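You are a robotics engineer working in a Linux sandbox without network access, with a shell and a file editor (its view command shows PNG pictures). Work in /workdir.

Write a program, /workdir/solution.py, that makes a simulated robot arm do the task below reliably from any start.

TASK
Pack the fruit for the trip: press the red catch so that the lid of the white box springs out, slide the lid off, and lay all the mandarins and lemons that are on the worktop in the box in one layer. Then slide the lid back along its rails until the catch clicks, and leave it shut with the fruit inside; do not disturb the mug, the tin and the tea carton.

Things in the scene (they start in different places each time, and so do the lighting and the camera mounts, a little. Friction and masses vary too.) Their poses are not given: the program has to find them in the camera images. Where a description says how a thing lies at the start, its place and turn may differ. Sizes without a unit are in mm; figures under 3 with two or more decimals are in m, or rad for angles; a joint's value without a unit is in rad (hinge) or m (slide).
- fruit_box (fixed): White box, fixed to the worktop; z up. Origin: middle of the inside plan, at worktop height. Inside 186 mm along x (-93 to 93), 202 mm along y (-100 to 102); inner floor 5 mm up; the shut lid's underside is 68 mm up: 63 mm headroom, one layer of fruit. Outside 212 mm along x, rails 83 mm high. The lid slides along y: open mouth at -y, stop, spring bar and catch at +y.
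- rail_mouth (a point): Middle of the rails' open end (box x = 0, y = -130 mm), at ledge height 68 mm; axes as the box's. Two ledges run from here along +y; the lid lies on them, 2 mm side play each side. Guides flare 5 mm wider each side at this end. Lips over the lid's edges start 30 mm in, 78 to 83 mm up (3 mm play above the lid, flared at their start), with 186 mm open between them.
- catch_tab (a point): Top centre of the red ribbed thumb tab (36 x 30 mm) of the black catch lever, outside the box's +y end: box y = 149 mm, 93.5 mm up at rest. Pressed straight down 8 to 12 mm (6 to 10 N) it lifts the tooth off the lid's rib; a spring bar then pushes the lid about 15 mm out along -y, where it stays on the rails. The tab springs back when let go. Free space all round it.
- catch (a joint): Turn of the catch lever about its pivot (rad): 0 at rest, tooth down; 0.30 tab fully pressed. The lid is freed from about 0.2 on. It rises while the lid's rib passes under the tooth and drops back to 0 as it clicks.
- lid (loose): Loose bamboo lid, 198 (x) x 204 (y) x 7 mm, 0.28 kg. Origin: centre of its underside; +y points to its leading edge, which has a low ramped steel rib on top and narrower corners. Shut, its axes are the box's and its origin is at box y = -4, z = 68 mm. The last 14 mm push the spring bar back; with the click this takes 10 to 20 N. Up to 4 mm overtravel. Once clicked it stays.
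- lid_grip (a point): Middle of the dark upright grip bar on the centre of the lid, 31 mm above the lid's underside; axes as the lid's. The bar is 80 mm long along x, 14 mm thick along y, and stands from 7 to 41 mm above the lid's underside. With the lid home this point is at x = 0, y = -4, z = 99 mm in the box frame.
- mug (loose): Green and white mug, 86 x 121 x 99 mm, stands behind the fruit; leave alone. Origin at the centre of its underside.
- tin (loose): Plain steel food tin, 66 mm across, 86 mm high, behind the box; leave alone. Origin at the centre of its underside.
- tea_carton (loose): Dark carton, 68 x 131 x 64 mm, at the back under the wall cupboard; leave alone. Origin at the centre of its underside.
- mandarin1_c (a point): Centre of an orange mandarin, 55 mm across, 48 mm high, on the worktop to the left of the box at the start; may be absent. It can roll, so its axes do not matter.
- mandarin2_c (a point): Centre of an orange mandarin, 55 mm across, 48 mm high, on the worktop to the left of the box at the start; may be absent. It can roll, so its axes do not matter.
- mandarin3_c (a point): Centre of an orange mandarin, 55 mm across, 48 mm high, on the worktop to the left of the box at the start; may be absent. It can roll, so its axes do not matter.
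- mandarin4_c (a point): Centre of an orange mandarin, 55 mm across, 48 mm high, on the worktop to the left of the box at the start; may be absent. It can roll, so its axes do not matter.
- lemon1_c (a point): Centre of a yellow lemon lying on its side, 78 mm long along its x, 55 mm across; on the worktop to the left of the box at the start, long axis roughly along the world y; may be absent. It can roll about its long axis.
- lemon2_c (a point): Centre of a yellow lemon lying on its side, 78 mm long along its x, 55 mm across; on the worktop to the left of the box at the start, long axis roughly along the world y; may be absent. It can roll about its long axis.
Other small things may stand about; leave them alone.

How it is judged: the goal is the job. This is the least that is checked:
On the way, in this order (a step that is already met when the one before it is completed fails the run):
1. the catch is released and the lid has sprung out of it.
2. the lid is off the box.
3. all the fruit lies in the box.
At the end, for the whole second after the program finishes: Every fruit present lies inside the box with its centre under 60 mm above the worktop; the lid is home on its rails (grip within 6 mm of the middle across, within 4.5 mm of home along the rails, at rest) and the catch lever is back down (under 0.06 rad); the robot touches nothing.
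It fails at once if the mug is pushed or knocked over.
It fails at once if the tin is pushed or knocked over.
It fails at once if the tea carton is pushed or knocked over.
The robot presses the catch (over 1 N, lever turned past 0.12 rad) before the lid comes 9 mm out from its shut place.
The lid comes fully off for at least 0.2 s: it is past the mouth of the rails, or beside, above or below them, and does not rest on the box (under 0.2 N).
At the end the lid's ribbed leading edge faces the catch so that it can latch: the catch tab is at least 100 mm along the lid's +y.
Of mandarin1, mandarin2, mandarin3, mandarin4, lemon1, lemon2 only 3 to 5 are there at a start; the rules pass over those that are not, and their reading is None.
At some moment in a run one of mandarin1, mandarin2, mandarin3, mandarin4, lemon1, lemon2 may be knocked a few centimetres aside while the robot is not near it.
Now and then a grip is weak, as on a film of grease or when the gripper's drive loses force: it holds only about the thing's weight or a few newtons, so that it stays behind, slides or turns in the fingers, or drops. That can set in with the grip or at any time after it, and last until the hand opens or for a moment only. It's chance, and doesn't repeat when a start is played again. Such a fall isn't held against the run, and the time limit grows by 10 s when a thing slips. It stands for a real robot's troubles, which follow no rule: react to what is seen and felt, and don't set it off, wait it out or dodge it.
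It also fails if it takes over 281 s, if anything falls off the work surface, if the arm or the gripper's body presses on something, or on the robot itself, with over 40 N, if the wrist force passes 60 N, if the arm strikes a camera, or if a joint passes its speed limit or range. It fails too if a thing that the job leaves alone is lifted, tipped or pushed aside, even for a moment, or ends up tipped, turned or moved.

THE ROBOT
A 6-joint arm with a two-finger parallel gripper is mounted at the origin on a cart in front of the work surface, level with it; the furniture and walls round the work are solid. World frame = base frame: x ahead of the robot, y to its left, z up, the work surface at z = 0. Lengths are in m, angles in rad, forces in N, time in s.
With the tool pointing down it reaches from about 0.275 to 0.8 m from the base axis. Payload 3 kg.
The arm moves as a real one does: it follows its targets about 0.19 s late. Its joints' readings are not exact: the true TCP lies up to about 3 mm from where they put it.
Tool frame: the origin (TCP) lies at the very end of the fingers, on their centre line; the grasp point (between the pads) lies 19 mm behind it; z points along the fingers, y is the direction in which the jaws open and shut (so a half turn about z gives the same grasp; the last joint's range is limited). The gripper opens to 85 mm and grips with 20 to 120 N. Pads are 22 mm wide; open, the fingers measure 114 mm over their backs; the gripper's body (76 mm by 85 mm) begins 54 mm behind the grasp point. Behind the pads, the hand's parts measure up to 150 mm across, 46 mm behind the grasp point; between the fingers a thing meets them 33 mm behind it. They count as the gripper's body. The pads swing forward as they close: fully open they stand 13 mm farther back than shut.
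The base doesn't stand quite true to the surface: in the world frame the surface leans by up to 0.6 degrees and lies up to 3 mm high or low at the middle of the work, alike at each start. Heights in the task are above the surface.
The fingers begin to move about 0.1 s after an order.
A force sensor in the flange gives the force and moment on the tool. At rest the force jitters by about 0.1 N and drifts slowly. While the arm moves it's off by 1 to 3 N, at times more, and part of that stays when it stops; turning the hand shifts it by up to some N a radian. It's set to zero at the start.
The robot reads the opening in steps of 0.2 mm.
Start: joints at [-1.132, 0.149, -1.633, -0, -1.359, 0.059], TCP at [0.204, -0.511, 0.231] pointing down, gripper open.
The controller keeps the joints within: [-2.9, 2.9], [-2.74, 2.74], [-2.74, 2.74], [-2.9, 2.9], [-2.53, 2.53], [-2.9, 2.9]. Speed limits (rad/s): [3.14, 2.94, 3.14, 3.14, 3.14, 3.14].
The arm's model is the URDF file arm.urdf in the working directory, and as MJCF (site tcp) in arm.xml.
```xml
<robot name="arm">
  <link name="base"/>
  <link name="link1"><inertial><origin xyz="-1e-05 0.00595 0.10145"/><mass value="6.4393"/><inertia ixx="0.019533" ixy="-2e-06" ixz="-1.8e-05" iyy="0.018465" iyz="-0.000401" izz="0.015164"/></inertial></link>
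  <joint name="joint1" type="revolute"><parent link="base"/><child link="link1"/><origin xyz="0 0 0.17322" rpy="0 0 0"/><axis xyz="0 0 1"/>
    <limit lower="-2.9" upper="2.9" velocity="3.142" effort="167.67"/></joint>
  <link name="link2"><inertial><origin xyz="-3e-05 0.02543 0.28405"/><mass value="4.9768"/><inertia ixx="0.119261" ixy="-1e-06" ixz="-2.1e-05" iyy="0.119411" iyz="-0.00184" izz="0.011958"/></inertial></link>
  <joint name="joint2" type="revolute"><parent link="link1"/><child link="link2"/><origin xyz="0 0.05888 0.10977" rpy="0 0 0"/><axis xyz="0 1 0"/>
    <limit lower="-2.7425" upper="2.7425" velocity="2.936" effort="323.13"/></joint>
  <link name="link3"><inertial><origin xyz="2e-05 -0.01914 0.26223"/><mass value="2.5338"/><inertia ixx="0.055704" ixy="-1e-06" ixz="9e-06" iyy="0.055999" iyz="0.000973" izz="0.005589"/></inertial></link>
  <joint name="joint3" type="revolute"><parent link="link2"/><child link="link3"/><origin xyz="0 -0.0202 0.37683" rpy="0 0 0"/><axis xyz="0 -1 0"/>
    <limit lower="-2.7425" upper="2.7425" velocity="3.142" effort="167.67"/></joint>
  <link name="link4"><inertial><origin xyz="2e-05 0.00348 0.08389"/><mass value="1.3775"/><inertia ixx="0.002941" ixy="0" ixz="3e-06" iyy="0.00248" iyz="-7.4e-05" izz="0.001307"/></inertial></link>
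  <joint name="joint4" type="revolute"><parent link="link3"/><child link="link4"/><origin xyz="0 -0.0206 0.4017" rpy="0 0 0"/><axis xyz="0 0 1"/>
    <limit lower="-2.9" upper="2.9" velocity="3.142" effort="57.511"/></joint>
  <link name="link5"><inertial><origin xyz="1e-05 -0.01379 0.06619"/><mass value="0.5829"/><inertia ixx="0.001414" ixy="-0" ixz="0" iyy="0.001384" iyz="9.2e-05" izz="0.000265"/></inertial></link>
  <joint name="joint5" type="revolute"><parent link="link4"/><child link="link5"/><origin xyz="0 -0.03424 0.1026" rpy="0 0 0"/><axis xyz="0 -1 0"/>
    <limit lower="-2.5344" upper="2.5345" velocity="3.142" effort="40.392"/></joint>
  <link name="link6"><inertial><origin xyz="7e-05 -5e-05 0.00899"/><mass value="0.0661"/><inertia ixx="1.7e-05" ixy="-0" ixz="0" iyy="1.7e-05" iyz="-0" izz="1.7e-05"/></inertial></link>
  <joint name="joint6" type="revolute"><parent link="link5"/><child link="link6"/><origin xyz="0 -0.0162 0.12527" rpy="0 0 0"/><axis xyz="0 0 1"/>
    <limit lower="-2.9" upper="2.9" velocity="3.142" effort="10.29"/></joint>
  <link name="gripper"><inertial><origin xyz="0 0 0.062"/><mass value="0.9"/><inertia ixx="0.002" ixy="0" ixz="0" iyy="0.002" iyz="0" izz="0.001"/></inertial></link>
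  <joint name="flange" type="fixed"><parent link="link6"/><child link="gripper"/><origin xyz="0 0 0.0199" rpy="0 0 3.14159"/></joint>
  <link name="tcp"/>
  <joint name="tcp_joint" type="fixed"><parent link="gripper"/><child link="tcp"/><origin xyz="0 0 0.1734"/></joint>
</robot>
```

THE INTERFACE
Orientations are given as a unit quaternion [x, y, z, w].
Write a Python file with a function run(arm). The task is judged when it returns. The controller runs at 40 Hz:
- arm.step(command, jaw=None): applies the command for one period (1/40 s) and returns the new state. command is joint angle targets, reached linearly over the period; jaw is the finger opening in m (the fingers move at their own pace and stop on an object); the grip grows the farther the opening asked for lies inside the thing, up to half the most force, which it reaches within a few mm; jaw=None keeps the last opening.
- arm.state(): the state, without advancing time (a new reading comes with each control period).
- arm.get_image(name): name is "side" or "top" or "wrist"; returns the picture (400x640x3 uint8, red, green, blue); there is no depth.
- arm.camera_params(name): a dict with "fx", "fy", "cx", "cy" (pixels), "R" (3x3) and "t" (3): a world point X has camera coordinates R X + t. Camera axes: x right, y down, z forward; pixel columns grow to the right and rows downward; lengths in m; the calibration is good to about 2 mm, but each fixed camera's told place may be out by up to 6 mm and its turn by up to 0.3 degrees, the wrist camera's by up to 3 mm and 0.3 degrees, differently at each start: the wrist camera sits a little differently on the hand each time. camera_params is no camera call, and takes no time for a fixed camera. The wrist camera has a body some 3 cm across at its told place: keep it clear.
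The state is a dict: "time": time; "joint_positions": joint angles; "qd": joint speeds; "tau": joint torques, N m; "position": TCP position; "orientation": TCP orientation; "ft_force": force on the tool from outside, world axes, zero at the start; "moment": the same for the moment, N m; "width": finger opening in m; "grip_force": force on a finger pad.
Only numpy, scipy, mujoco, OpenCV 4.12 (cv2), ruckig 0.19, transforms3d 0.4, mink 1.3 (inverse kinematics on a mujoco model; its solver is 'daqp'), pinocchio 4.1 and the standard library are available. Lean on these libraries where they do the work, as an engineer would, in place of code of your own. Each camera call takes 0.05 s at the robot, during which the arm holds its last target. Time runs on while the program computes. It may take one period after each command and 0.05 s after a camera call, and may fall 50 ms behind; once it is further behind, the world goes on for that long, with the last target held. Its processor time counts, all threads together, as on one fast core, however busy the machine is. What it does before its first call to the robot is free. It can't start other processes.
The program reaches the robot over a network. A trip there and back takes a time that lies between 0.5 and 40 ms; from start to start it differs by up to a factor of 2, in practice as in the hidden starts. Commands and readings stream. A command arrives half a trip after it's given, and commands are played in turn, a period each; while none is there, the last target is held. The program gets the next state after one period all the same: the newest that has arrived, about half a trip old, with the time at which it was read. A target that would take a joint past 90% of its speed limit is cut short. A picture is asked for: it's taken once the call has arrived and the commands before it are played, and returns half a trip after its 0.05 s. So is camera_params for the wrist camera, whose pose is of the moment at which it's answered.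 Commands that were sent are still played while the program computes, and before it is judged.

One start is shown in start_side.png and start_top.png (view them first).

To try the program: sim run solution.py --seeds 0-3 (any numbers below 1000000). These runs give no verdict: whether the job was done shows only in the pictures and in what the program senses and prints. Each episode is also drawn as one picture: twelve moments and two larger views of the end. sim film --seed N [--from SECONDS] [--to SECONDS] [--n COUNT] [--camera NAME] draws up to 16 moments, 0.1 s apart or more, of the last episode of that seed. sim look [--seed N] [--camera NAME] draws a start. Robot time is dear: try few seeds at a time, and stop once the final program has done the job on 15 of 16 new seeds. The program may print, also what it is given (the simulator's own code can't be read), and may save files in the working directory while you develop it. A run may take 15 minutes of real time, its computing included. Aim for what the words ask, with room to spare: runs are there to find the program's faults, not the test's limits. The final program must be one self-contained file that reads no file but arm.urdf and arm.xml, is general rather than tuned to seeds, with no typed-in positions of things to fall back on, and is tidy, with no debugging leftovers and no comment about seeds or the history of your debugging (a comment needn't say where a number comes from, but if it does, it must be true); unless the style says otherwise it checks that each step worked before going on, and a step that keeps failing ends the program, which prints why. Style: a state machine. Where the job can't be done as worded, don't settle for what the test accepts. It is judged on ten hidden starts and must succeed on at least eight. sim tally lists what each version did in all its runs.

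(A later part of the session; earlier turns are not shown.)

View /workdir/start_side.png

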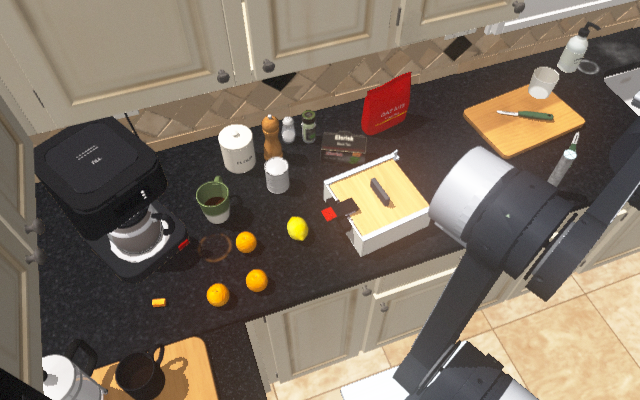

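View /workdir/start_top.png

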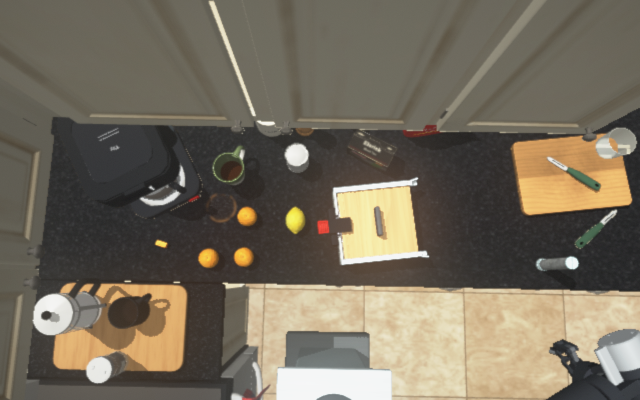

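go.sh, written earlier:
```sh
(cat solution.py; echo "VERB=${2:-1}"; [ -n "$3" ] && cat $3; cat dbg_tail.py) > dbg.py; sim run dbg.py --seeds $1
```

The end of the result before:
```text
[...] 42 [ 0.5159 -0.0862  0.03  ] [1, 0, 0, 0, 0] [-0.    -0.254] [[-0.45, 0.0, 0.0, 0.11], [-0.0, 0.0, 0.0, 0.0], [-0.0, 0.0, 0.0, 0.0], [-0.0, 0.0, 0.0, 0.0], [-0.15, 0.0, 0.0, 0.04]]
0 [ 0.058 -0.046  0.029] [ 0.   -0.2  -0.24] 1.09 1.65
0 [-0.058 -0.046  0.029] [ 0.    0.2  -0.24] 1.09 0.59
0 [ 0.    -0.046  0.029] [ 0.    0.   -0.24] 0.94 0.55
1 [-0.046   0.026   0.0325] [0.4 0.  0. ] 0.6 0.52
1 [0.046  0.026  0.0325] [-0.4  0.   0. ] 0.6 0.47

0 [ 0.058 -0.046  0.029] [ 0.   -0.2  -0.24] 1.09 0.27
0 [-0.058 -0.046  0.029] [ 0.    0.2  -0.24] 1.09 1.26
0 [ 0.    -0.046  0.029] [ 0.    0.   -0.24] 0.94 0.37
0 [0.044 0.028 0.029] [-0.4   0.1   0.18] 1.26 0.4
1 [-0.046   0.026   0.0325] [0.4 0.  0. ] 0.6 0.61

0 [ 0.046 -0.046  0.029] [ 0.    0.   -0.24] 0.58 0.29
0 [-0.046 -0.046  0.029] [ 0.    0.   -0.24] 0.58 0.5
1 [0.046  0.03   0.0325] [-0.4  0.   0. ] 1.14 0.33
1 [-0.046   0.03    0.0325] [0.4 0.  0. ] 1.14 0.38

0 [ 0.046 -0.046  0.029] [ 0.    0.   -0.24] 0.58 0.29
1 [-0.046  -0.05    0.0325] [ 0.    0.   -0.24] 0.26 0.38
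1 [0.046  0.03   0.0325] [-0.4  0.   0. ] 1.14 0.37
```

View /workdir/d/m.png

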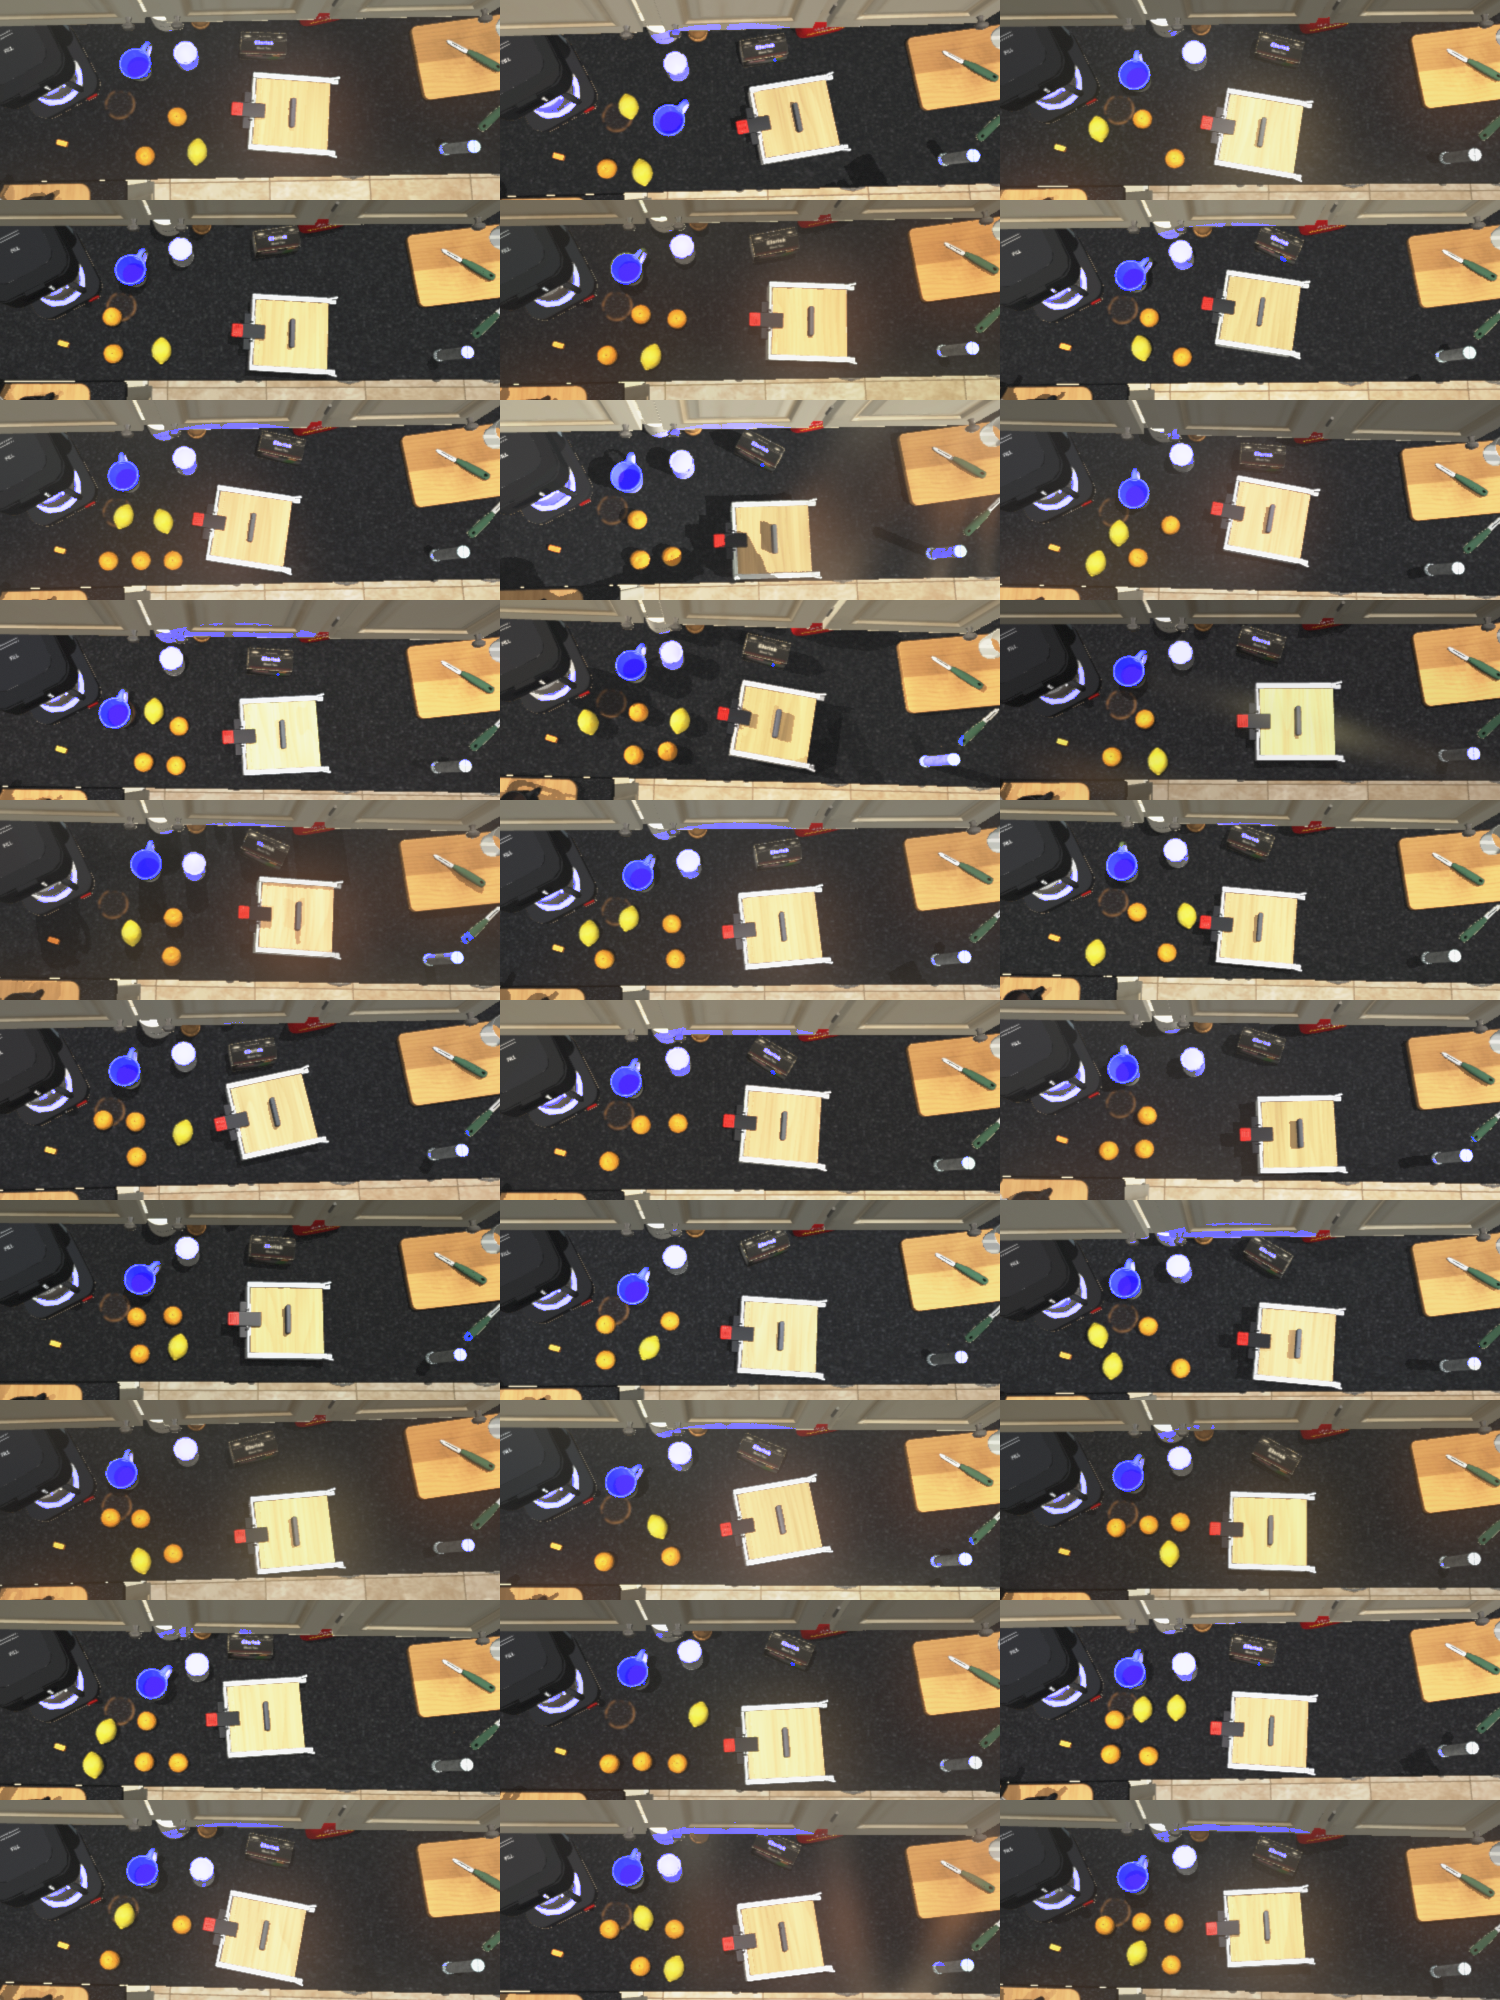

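```bash
cd /workdir; time bash go.sh 19 2
```

```text
seed 19: ran (78.16 s, 7.5 s of it while the program computed)
  peaks (forces smoothed over 0.04 s; joint_speed as a share of its limit): {'wrist_N': 25.52, 'joint_speed': 0.41}
  printed:
          fit_outline [539.6 -42.    0.   -9.9   0.    0. ][0. 0. 0. 0. 0. 0.] 1.00
      0.0 SURVEY      F[0. 0. 0.] [ 0. -4. 68.  0.  0.  0.] g0
          fit_outline [-4.9 -9.3  0.  -0.9  0.   0. ][0. 0. 0. 0. 0. 0.] 0.54
          fit_outline [ -5.5 -10.7   3.2  -0.9   0.5   0.2][-1.6 -0.1 -0.   0.   0.1  0.1] 0.98
          find_fruit L(-24 368 28 y-10) L(-18 251 28 y31) M(-141 293 24) M(-125 199 24) M(-160 383 24)
          fit_outline [ 0.  -4.9 68.   0.1  0.   0. ][0. 0. 0. 0. 0. 0.] 1.00
      0.0 MEASURE_BOX F[2.4 1.9 1.5] [532.3 -51.6   3.2 -10.8   0.5   0.2][-1.6 -0.1 -0.   0.   0.1  0.1] n=5 shut -4.9
          fit_outline [  0.  -23.   68.    0.1   0.    0. ][0. 0. 0. 0. 0. 0.] 1.00
     10.7 PRESS_CATCH F[4.6 6.3 4.5] [  0.  -23.   68.    0.1   0.    0. ] g0
          fit_outline [  0.  -22.9  68.    0.1   0.    0. ][0. 0. 0. 0. 0. 0.] 1.00
     20.3 GRASP_LID   F[ 4.9  2.7 16.2] [ -0.  -22.9  68.   -0.   -0.   -0. ] g59
     24.2 DRAW_LID    F[ 6.6  8.5 19.1] [   0.  -234.1   67.9   -0.    -0.    -0. ] g58
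    [ 29.8 s] DRAW_LID failed: the hand met something on its way
          fit_outline [   0.  -126.5   68.    -5.4    0.     0. ][0. 0. 0. 0. 0. 0.] 0.12
          fit_outline [   0.7 -233.7    0.    -0.1    0.     0. ][0. 0. 0. 0. 0. 0.] 0.98
     38.0 GRASP_LID   F[0.9 1.  1.7] [   0.7 -233.7    0.    -0.1    0.     0. ] g0
          find_fruit L(-14 255 27 y38) M(-124 207 24) M(-139 299 24)
          find_fruit L(-57 342 28 y-9) L(-18 250 28 y30) M(-141 293 24) M(-160 383 24) M(-125 200 24)
     39.1 TAKE_STOCK  F[1.  1.6 1.1] L(-57 342 28 y-9) L(-18 250 28 y30) M(-141 293 24) M(-160 383 24) M(-125 200 24)
          find_fruit L(-52 342 27 y-10) L(-16 249 27 y31) M(-155 388 24)
     40.9 PICK_FRUIT  F[1.4 1.4 1.7] [-125.   199.7  130.    -0.    -0.    -0. ] w69.1 g0
    [ 43.4 s] PICK_FRUIT failed: the fruit is no longer there
          find_fruit L(-15 253 27 y36) M(-123 206 24) M(-138 298 24)
          find_fruit L(-57 342 28 y-9) L(-18 250 28 y30) M(-141 293 24) M(-160 383 24) M(-125 200 24)
     43.9 TAKE_STOCK  F[1.6 2.2 1.8] L(-57 342 28 y-9) L(-18 250 28 y30) M(-141 293 24) M(-160 383 24) M(-125 200 24)
          find_fruit L(-53 342 27 y-11) L(-16 249 27 y31) M(-155 388 24)
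     45.6 PICK_FRUIT  F[1.1 1.7 1.4] [-125.   199.7  130.    -0.    -0.    -0. ] w69.1 g0
    [ 48.1 s] PICK_FRUIT failed: the fruit is no longer there
          find_fruit L(-14 254 27 y38) M(-123 205 24) M(-138 297 24)
          find_fruit L(-57 342 28 y-9) L(-18 250 28 y30) M(-141 293 24) M(-160 383 24) M(-125 200 24)
     48.6 TAKE_STOCK  F[1.1 1.7 1.5] L(-57 342 28 y-9) L(-18 250 28 y30) M(-141 293 24) M(-160 383 24) M(-125 200 24)
          find_fruit L(-53 342 27 y-12) L(-16 249 27 y30) M(-155 388 24)
     50.3 PICK_FRUIT  F[1.7 1.7 1.6] [-125.   199.7  130.    -0.    -0.    -0. ] w69.1 g0
    [ 53.4 s] PICK_FRUIT failed: the fruit is no longer there
          find_fruit L(-14 254 27 y38) M(-123 205 24) M(-138 297 24)
          find_fruit L(-57 342 28 y-9) L(-18 250 28 y30) M(-141 293 24) M(-160 383 24) M(-125 200 24)
     54.0 TAKE_STOCK  F[1.6 2.5 1.9] L(-57 342 28 y-9) L(-18 250 28 y30) M(-141 293 24) M(-160 383 24) M(-125 200 24)
          find_fruit L(-53 342 27 y-11) L(-16 250 27 y31) M(-155 388 24)
     55.6 PICK_FRUIT  F[0.9 1.7 1.6] [-125.   199.7  130.    -0.    -0.    -0. ] w69.1 g0
    [ 58.0 s] PICK_FRUIT failed: the fruit is no longer there
          find_fruit L(-14 254 27 y39) M(-123 205 24) M(-138 297 24)
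          find_fruit L(-57 342 28 y-9) L(-18 251 28 y31) M(-141 293 24) M(-160 383 24) M(-125 200 24)
     58.5 TAKE_STOCK  F[1.5 2.1 1.2] L(-57 342 28 y-9) L(-18 251 28 y31) M(-141 293 24) M(-160 383 24) M(-125 200 24)
          find_fruit L(-53 343 27 y-10) L(-16 250 27 y31) M(-155 388 24)
     60.2 PICK_FRUIT  F[1.3 1.4 0.8] [-125.1  200.   130.    -0.    -0.    -0. ] w69.1 g0
    [ 62.4 s] PICK_FRUIT failed: the fruit is no longer there
          find_fruit L(-14 252 27 y37) M(-123 205 24) M(-138 297 24)
          find_fruit L(-57 342 28 y-9) L(-18 250 28 y30) M(-141 293 24) M(-160 383 24) M(-125 200 24)
     62.9 TAKE_STOCK  F[1.4 1.9 1.2] L(-57 342 28 y-9) L(-18 250 28 y30) M(-141 293 24) M(-160 383 24) M(-125 200 24)
          find_fruit L(-53 343 27 y-11) L(-16 250 27 y31) M(-155 388 24)
     64.5 PICK_FRUIT  F[1.2 1.6 2. ] [-125.1  200.   130.    -0.    -0.    -0. ] w69.1 g0
    [ 67.2 s] PICK_FRUIT failed: the fruit is no longer there
          find_fruit L(-14 254 27 y38) M(-123 205 24) M(-138 297 24)
          find_fruit L(-57 342 28 y-9) L(-18 250 28 y30) M(-141 293 24) M(-160 383 24) M(-125 200 24)
     67.7 TAKE_STOCK  F[1.2 1.8 1.4] L(-57 342 28 y-9) L(-18 250 28 y30) M(-141 293 24) M(-160 383 24) M(-125 200 24)
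          find_fruit L(-53 343 27 y-10) L(-16 250 27 y31) M(-155 388 24)
     69.3 PICK_FRUIT  F[1.3 1.9 1.7] [-125.1  200.   130.    -0.    -0.    -0. ] w69.1 g0
    [ 71.7 s] PICK_FRUIT failed: the fruit is no longer there
          find_fruit L(-14 254 27 y39) M(-123 205 24) M(-138 297 24)
          find_fruit L(-57 342 28 y-9) L(-18 250 28 y30) M(-141 294 24) M(-160 383 24) M(-125 200 24)
     72.2 TAKE_STOCK  F[1.6 2.8 1.4] L(-57 342 28 y-9) L(-18 250 28 y30) M(-141 294 24) M(-160 383 24) M(-125 200 24)
          find_fruit L(-53 342 27 y-11) L(-16 250 27 y31) M(-155 388 24)
     73.8 PICK_FRUIT  F[2.  2.  1.6] [-124.9  199.8  130.    -0.    -0.    -0. ] w69.1 g0
    [ 76.3 s] PICK_FRUIT failed: the fruit is no longer there
    [ 76.8 s] giving up: PICK_FRUIT failed 8 times
    tag 75787
seed 19 drawn, picture: /workdir/pics/film_3_19.png
1 run

real	3m21.716s
user	0m0.044s
sys	0m0.022s
```

```bash
cd /workdir; cat > sh.py <<'E'
import sys,pickle,cv2,numpy as np
S,L,F,_=pickle.load(open(f'd/r{sys.argv[1]}.pkl','rb'));a,b=map(float,sys.argv[2:4]);I=[]
for k,s in enumerate(S):
    if a<=s[0]<=b and (s[3]['fx']<400 or 'top' in sys.argv) and (len(sys.argv)<5 or sys.argv[4]=='top' or sys.argv[4] in s[1]):
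        im=s[2][...,::-1].copy();cv2.putText(im,'%d %.1f %s'%(k,s[0],s[1]),(5,390),0,.7,(0,255,0),2);I.append(im)
I=I[:12];I+=[0*I[0]]*(-len(I)%3)
cv2.imwrite('d/m.png',np.vstack([np.hstack(I[i:i+3]) for i in range(0,len(I),3)]))
E
cat > lg.py <<'E'
import sys,pickle,numpy as np
S,L,F,_=pickle.load(open(f'd/r{sys.argv[1]}.pkl','rb'));a,b=map(float,sys.argv[2:4])
for r in L[(L[:,0]>=a)&(L[:,0]<=b)][::int(sys.argv[4])]: print('%.2f p %.1f %.1f %.1f F %.1f %.1f %.1f w %.1f g %.1f j %.1f'%(r[0],*r[1:4]*1000,*r[7:10],r[10]*1000,r[11],r[12]*1000))
E
python3 sh.py 75787 37 44; python3 lg.py 75787 22 38 7
```

View /workdir/d/m.png

```text
22.02 p -0.0 -22.9 119.4 F -0.5 -0.2 0.1 w 39.9 g 0.0 j 40.0
22.19 p -0.0 -22.9 110.7 F -0.2 -0.4 -0.1 w 39.9 g 0.0 j 40.0
22.37 p -0.0 -22.9 102.0 F -0.3 -0.4 0.2 w 39.9 g 0.0 j 40.0
22.54 p -0.0 -22.9 93.2 F -0.6 0.2 0.0 w 39.9 g 0.0 j 40.0
22.72 p -0.0 -22.9 84.6 F -0.5 -0.1 -0.4 w 39.9 g 0.0 j 40.0
22.89 p -0.0 -22.9 82.0 F -0.6 -0.2 0.0 w 39.9 g 0.0 j 39.2
23.07 p -0.0 -22.9 82.0 F -0.7 -0.1 -0.2 w 37.3 g 0.0 j 34.0
23.24 p -0.0 -22.9 82.0 F -0.5 -0.1 -0.0 w 32.0 g 0.0 j 28.7
23.42 p -0.0 -22.9 82.0 F -0.7 -0.1 -0.2 w 26.8 g 0.0 j 23.5
23.59 p -0.0 -22.9 82.0 F -0.7 0.1 -0.2 w 21.5 g 0.0 j 18.2
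23.77 p -0.0 -22.9 82.0 F -0.6 0.1 -0.1 w 16.3 g 0.0 j 13.0
23.94 p -0.0 -22.9 82.0 F -5.6 -1.2 15.1 w 12.9 g 59.3 j 2.9
24.12 p -0.0 -22.9 82.0 F -5.6 -1.4 15.8 w 12.9 g 59.3 j 2.9
24.29 p -0.0 -22.9 82.3 F -5.5 -1.4 15.7 w 12.9 g 59.3 j 2.9
24.47 p -0.0 -23.0 83.0 F -5.5 -1.3 15.7 w 12.9 g 59.3 j 2.9
24.64 p -0.0 -25.3 83.0 F -5.4 -1.3 15.6 w 12.9 g 59.2 j 2.9
24.82 p -0.0 -27.7 83.0 F -1.1 4.9 12.7 w 12.9 g 59.0 j 2.9
24.99 p 0.0 -28.7 83.0 F -0.8 4.6 12.5 w 12.9 g 58.8 j 2.9
25.17 p 0.0 -36.6 83.0 F -0.9 4.1 10.6 w 12.9 g 58.6 j 2.9
25.34 p 0.0 -45.4 83.0 F -1.1 3.0 7.3 w 12.9 g 58.4 j 2.9
25.52 p 0.0 -54.1 82.9 F -1.2 2.0 2.8 w 12.9 g 58.4 j 2.9
25.69 p 0.0 -62.9 82.7 F -1.0 2.8 7.3 w 12.9 g 59.2 j 2.9
25.87 p 0.0 -71.6 82.6 F -0.8 1.6 2.6 w 12.9 g 58.5 j 2.9
26.04 p 0.0 -80.4 82.2 F -0.3 1.5 -0.8 w 12.9 g 58.4 j 2.9
26.22 p 0.0 -89.1 81.8 F -0.6 0.8 -1.6 w 12.9 g 58.4 j 2.9
26.39 p 0.0 -97.9 81.4 F -0.4 3.9 10.7 w 12.9 g 60.1 j 2.9
26.57 p 0.0 -106.6 81.5 F 1.4 6.5 19.3 w 12.9 g 61.4 j 2.9
26.74 p 0.0 -115.4 81.6 F -0.3 6.6 21.0 w 12.9 g 61.5 j 2.9
26.92 p 0.0 -124.1 81.8 F -0.9 6.1 19.2 w 12.9 g 61.4 j 2.9
27.09 p 0.0 -132.9 81.9 F -0.6 5.7 18.4 w 12.9 g 61.2 j 2.9
27.27 p 0.0 -141.6 82.0 F -0.9 5.1 17.5 w 12.9 g 61.1 j 2.9
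27.44 p 0.0 -150.4 82.0 F -0.6 5.2 17.6 w 12.9 g 61.0 j 2.9
27.62 p 0.0 -159.1 82.0 F -1.0 4.5 15.8 w 12.9 g 60.9 j 2.9
27.79 p 0.0 -167.9 82.0 F -0.4 4.3 15.3 w 12.9 g 60.8 j 2.9
27.97 p 0.0 -176.6 82.0 F -0.1 4.4 14.0 w 12.9 g 60.8 j 2.9
28.14 p 0.0 -185.4 82.0 F 0.1 3.5 12.5 w 12.9 g 60.6 j 2.9
28.32 p 0.0 -194.1 82.0 F 0.3 3.4 11.5 w 12.9 g 60.5 j 2.9
28.49 p 0.0 -202.9 82.0 F 0.6 3.5 10.0 w 12.9 g 60.4 j 2.9
28.67 p 0.0 -211.6 82.0 F -0.5 2.7 9.8 w 12.9 g 60.3 j 2.9
28.84 p 0.0 -220.4 82.0 F -1.1 2.7 8.9 w 12.9 g 60.2 j 2.9
29.02 p 0.0 -229.1 82.0 F -0.4 2.0 7.1 w 12.9 g 60.1 j 2.9
29.19 p 0.0 -237.9 81.8 F -1.5 1.3 2.2 w 12.9 g 59.1 j 2.9
29.37 p 0.0 -241.6 81.7 F -0.6 0.3 -3.2 w 12.9 g 58.5 j 2.9
29.54 p 0.0 -234.1 81.9 F -0.6 0.9 -2.6 w 12.9 g 58.5 j 2.9
29.72 p 0.0 -234.1 81.9 F -0.9 -0.1 -2.3 w 12.9 g 58.5 j 2.9
29.89 p 0.0 -234.1 81.9 F -0.6 -0.2 -3.4 w 12.9 g 58.5 j 2.9
30.07 p 0.0 -234.1 81.9 F -0.6 -0.3 -2.6 w 12.9 g 58.5 j 2.9
30.24 p 0.0 -234.1 81.9 F -0.5 -0.1 -2.8 w 12.9 g 58.5 j 2.9
30.42 p 0.0 -234.1 79.9 F -0.8 -0.5 -2.9 w 12.9 g 58.5 j 2.9
30.59 p 0.0 -234.1 77.4 F -0.7 -0.4 -2.7 w 12.9 g 58.5 j 2.9
30.77 p 0.0 -234.1 75.0 F -0.6 -0.6 -2.8 w 12.9 g 58.5 j 2.9
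30.94 p 0.0 -234.1 72.5 F -0.7 -0.3 -2.6 w 12.9 g 58.5 j 2.9
31.12 p 0.0 -234.1 70.1 F -1.1 0.0 -2.8 w 12.9 g 58.5 j 2.9
31.29 p 0.0 -234.1 67.6 F -0.7 -0.0 -2.5 w 12.9 g 58.5 j 2.9
31.47 p 0.0 -234.1 65.2 F -0.7 0.0 -3.0 w 12.9 g 58.5 j 2.9
31.64 p 0.0 -234.1 62.7 F -0.4 -0.2 -2.2 w 12.9 g 58.5 j 2.9
31.82 p 0.0 -234.1 60.3 F -0.8 -0.0 -2.6 w 12.9 g 58.5 j 2.9
31.99 p 0.0 -234.1 57.8 F -0.3 0.7 -2.4 w 12.9 g 58.5 j 2.9
32.17 p 0.0 -234.1 55.4 F -0.5 -0.1 -2.6 w 12.9 g 58.5 j 2.9
32.34 p 0.0 -234.1 52.9 F -0.8 0.0 -2.1 w 12.9 g 58.5 j 2.9
32.52 p 0.0 -234.1 50.5 F -1.4 -0.3 -2.1 w 12.9 g 58.5 j 2.9
32.69 p 0.0 -234.1 48.0 F -1.0 -0.3 -2.5 w 12.9 g 58.5 j 2.9
32.87 p 0.0 -234.1 45.6 F -0.9 0.0 -2.4 w 12.9 g 58.5 j 2.9
33.04 p 0.0 -234.1 43.1 F -0.3 0.3 -2.7 w 12.9 g 58.5 j 2.9
33.22 p 0.0 -234.1 40.7 F -0.8 -0.1 -2.9 w 12.9 g 58.5 j 2.9
33.39 p 0.0 -234.1 38.2 F -0.6 0.2 -2.5 w 12.9 g 58.5 j 2.9
33.57 p 0.0 -234.1 35.8 F -0.5 0.2 -2.9 w 12.9 g 58.5 j 2.9
33.74 p 0.0 -234.1 33.3 F -0.8 -0.1 -2.7 w 12.9 g 58.5 j 2.9
33.92 p 0.0 -234.1 30.9 F -0.5 0.2 -2.2 w 12.9 g 58.5 j 2.9
34.09 p 0.0 -234.1 28.4 F -0.5 0.2 -2.7 w 12.9 g 58.5 j 2.9
34.27 p 0.0 -234.1 26.0 F -0.9 0.3 -2.6 w 12.9 g 58.5 j 2.9
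34.44 p 0.0 -234.1 23.5 F -0.5 0.4 -2.3 w 12.9 g 58.5 j 2.9
34.62 p 0.0 -234.1 21.1 F -0.5 0.4 -2.5 w 12.9 g 58.5 j 2.9
34.79 p 0.0 -234.1 18.6 F -0.7 -0.5 -2.6 w 12.9 g 58.5 j 2.9
34.97 p 0.0 -234.1 16.2 F -0.8 -0.4 -2.5 w 12.9 g 58.5 j 2.9
35.14 p 0.0 -234.1 13.7 F -0.9 -0.0 -1.9 w 12.9 g 58.5 j 2.9
35.32 p 0.0 -234.1 11.3 F -0.4 0.3 -2.6 w 12.9 g 58.5 j 2.9
35.49 p 0.0 -234.1 13.4 F -5.6 1.8 24.9 w 12.9 g 62.3 j 2.9
35.67 p 0.0 -234.1 13.4 F -5.5 1.9 24.8 w 12.9 g 62.3 j 2.9
35.84 p 0.0 -234.1 13.4 F -5.3 1.9 25.0 w 12.9 g 62.3 j 2.9
36.02 p 0.0 -234.1 13.4 F -0.1 0.4 -0.7 w 17.7 g 0.0 j 40.0
36.19 p 0.0 -234.1 13.4 F -0.6 0.5 0.0 w 39.9 g 0.0 j 40.0
36.37 p 0.0 -234.1 13.5 F -0.9 0.3 -0.1 w 39.9 g 0.0 j 40.0
36.54 p 0.0 -234.1 21.3 F -0.7 0.3 0.0 w 39.9 g 0.0 j 40.0
36.72 p 0.0 -234.1 35.3 F -0.4 -0.2 -1.0 w 39.9 g 0.0 j 40.0
36.89 p 0.0 -234.1 49.3 F -1.2 -0.1 -0.2 w 39.9 g 0.0 j 40.0
37.07 p 0.0 -234.1 63.3 F -1.2 -0.1 -0.4 w 39.9 g 0.0 j 40.0
37.24 p 0.0 -234.1 77.3 F -1.0 0.5 -0.1 w 39.9 g 0.0 j 40.0
37.42 p 0.0 -234.1 91.3 F -0.4 -0.2 -0.8 w 39.9 g 0.0 j 40.0
37.59 p 0.0 -234.1 105.3 F 0.3 -0.0 -1.2 w 39.9 g 0.0 j 40.0
37.77 p 0.0 -234.1 119.3 F -1.0 -0.4 -0.6 w 39.9 g 0.0 j 40.0
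37.94 p 0.0 -234.1 129.5 F -0.8 0.3 -0.1 w 39.9 g 0.0 j 40.0
```

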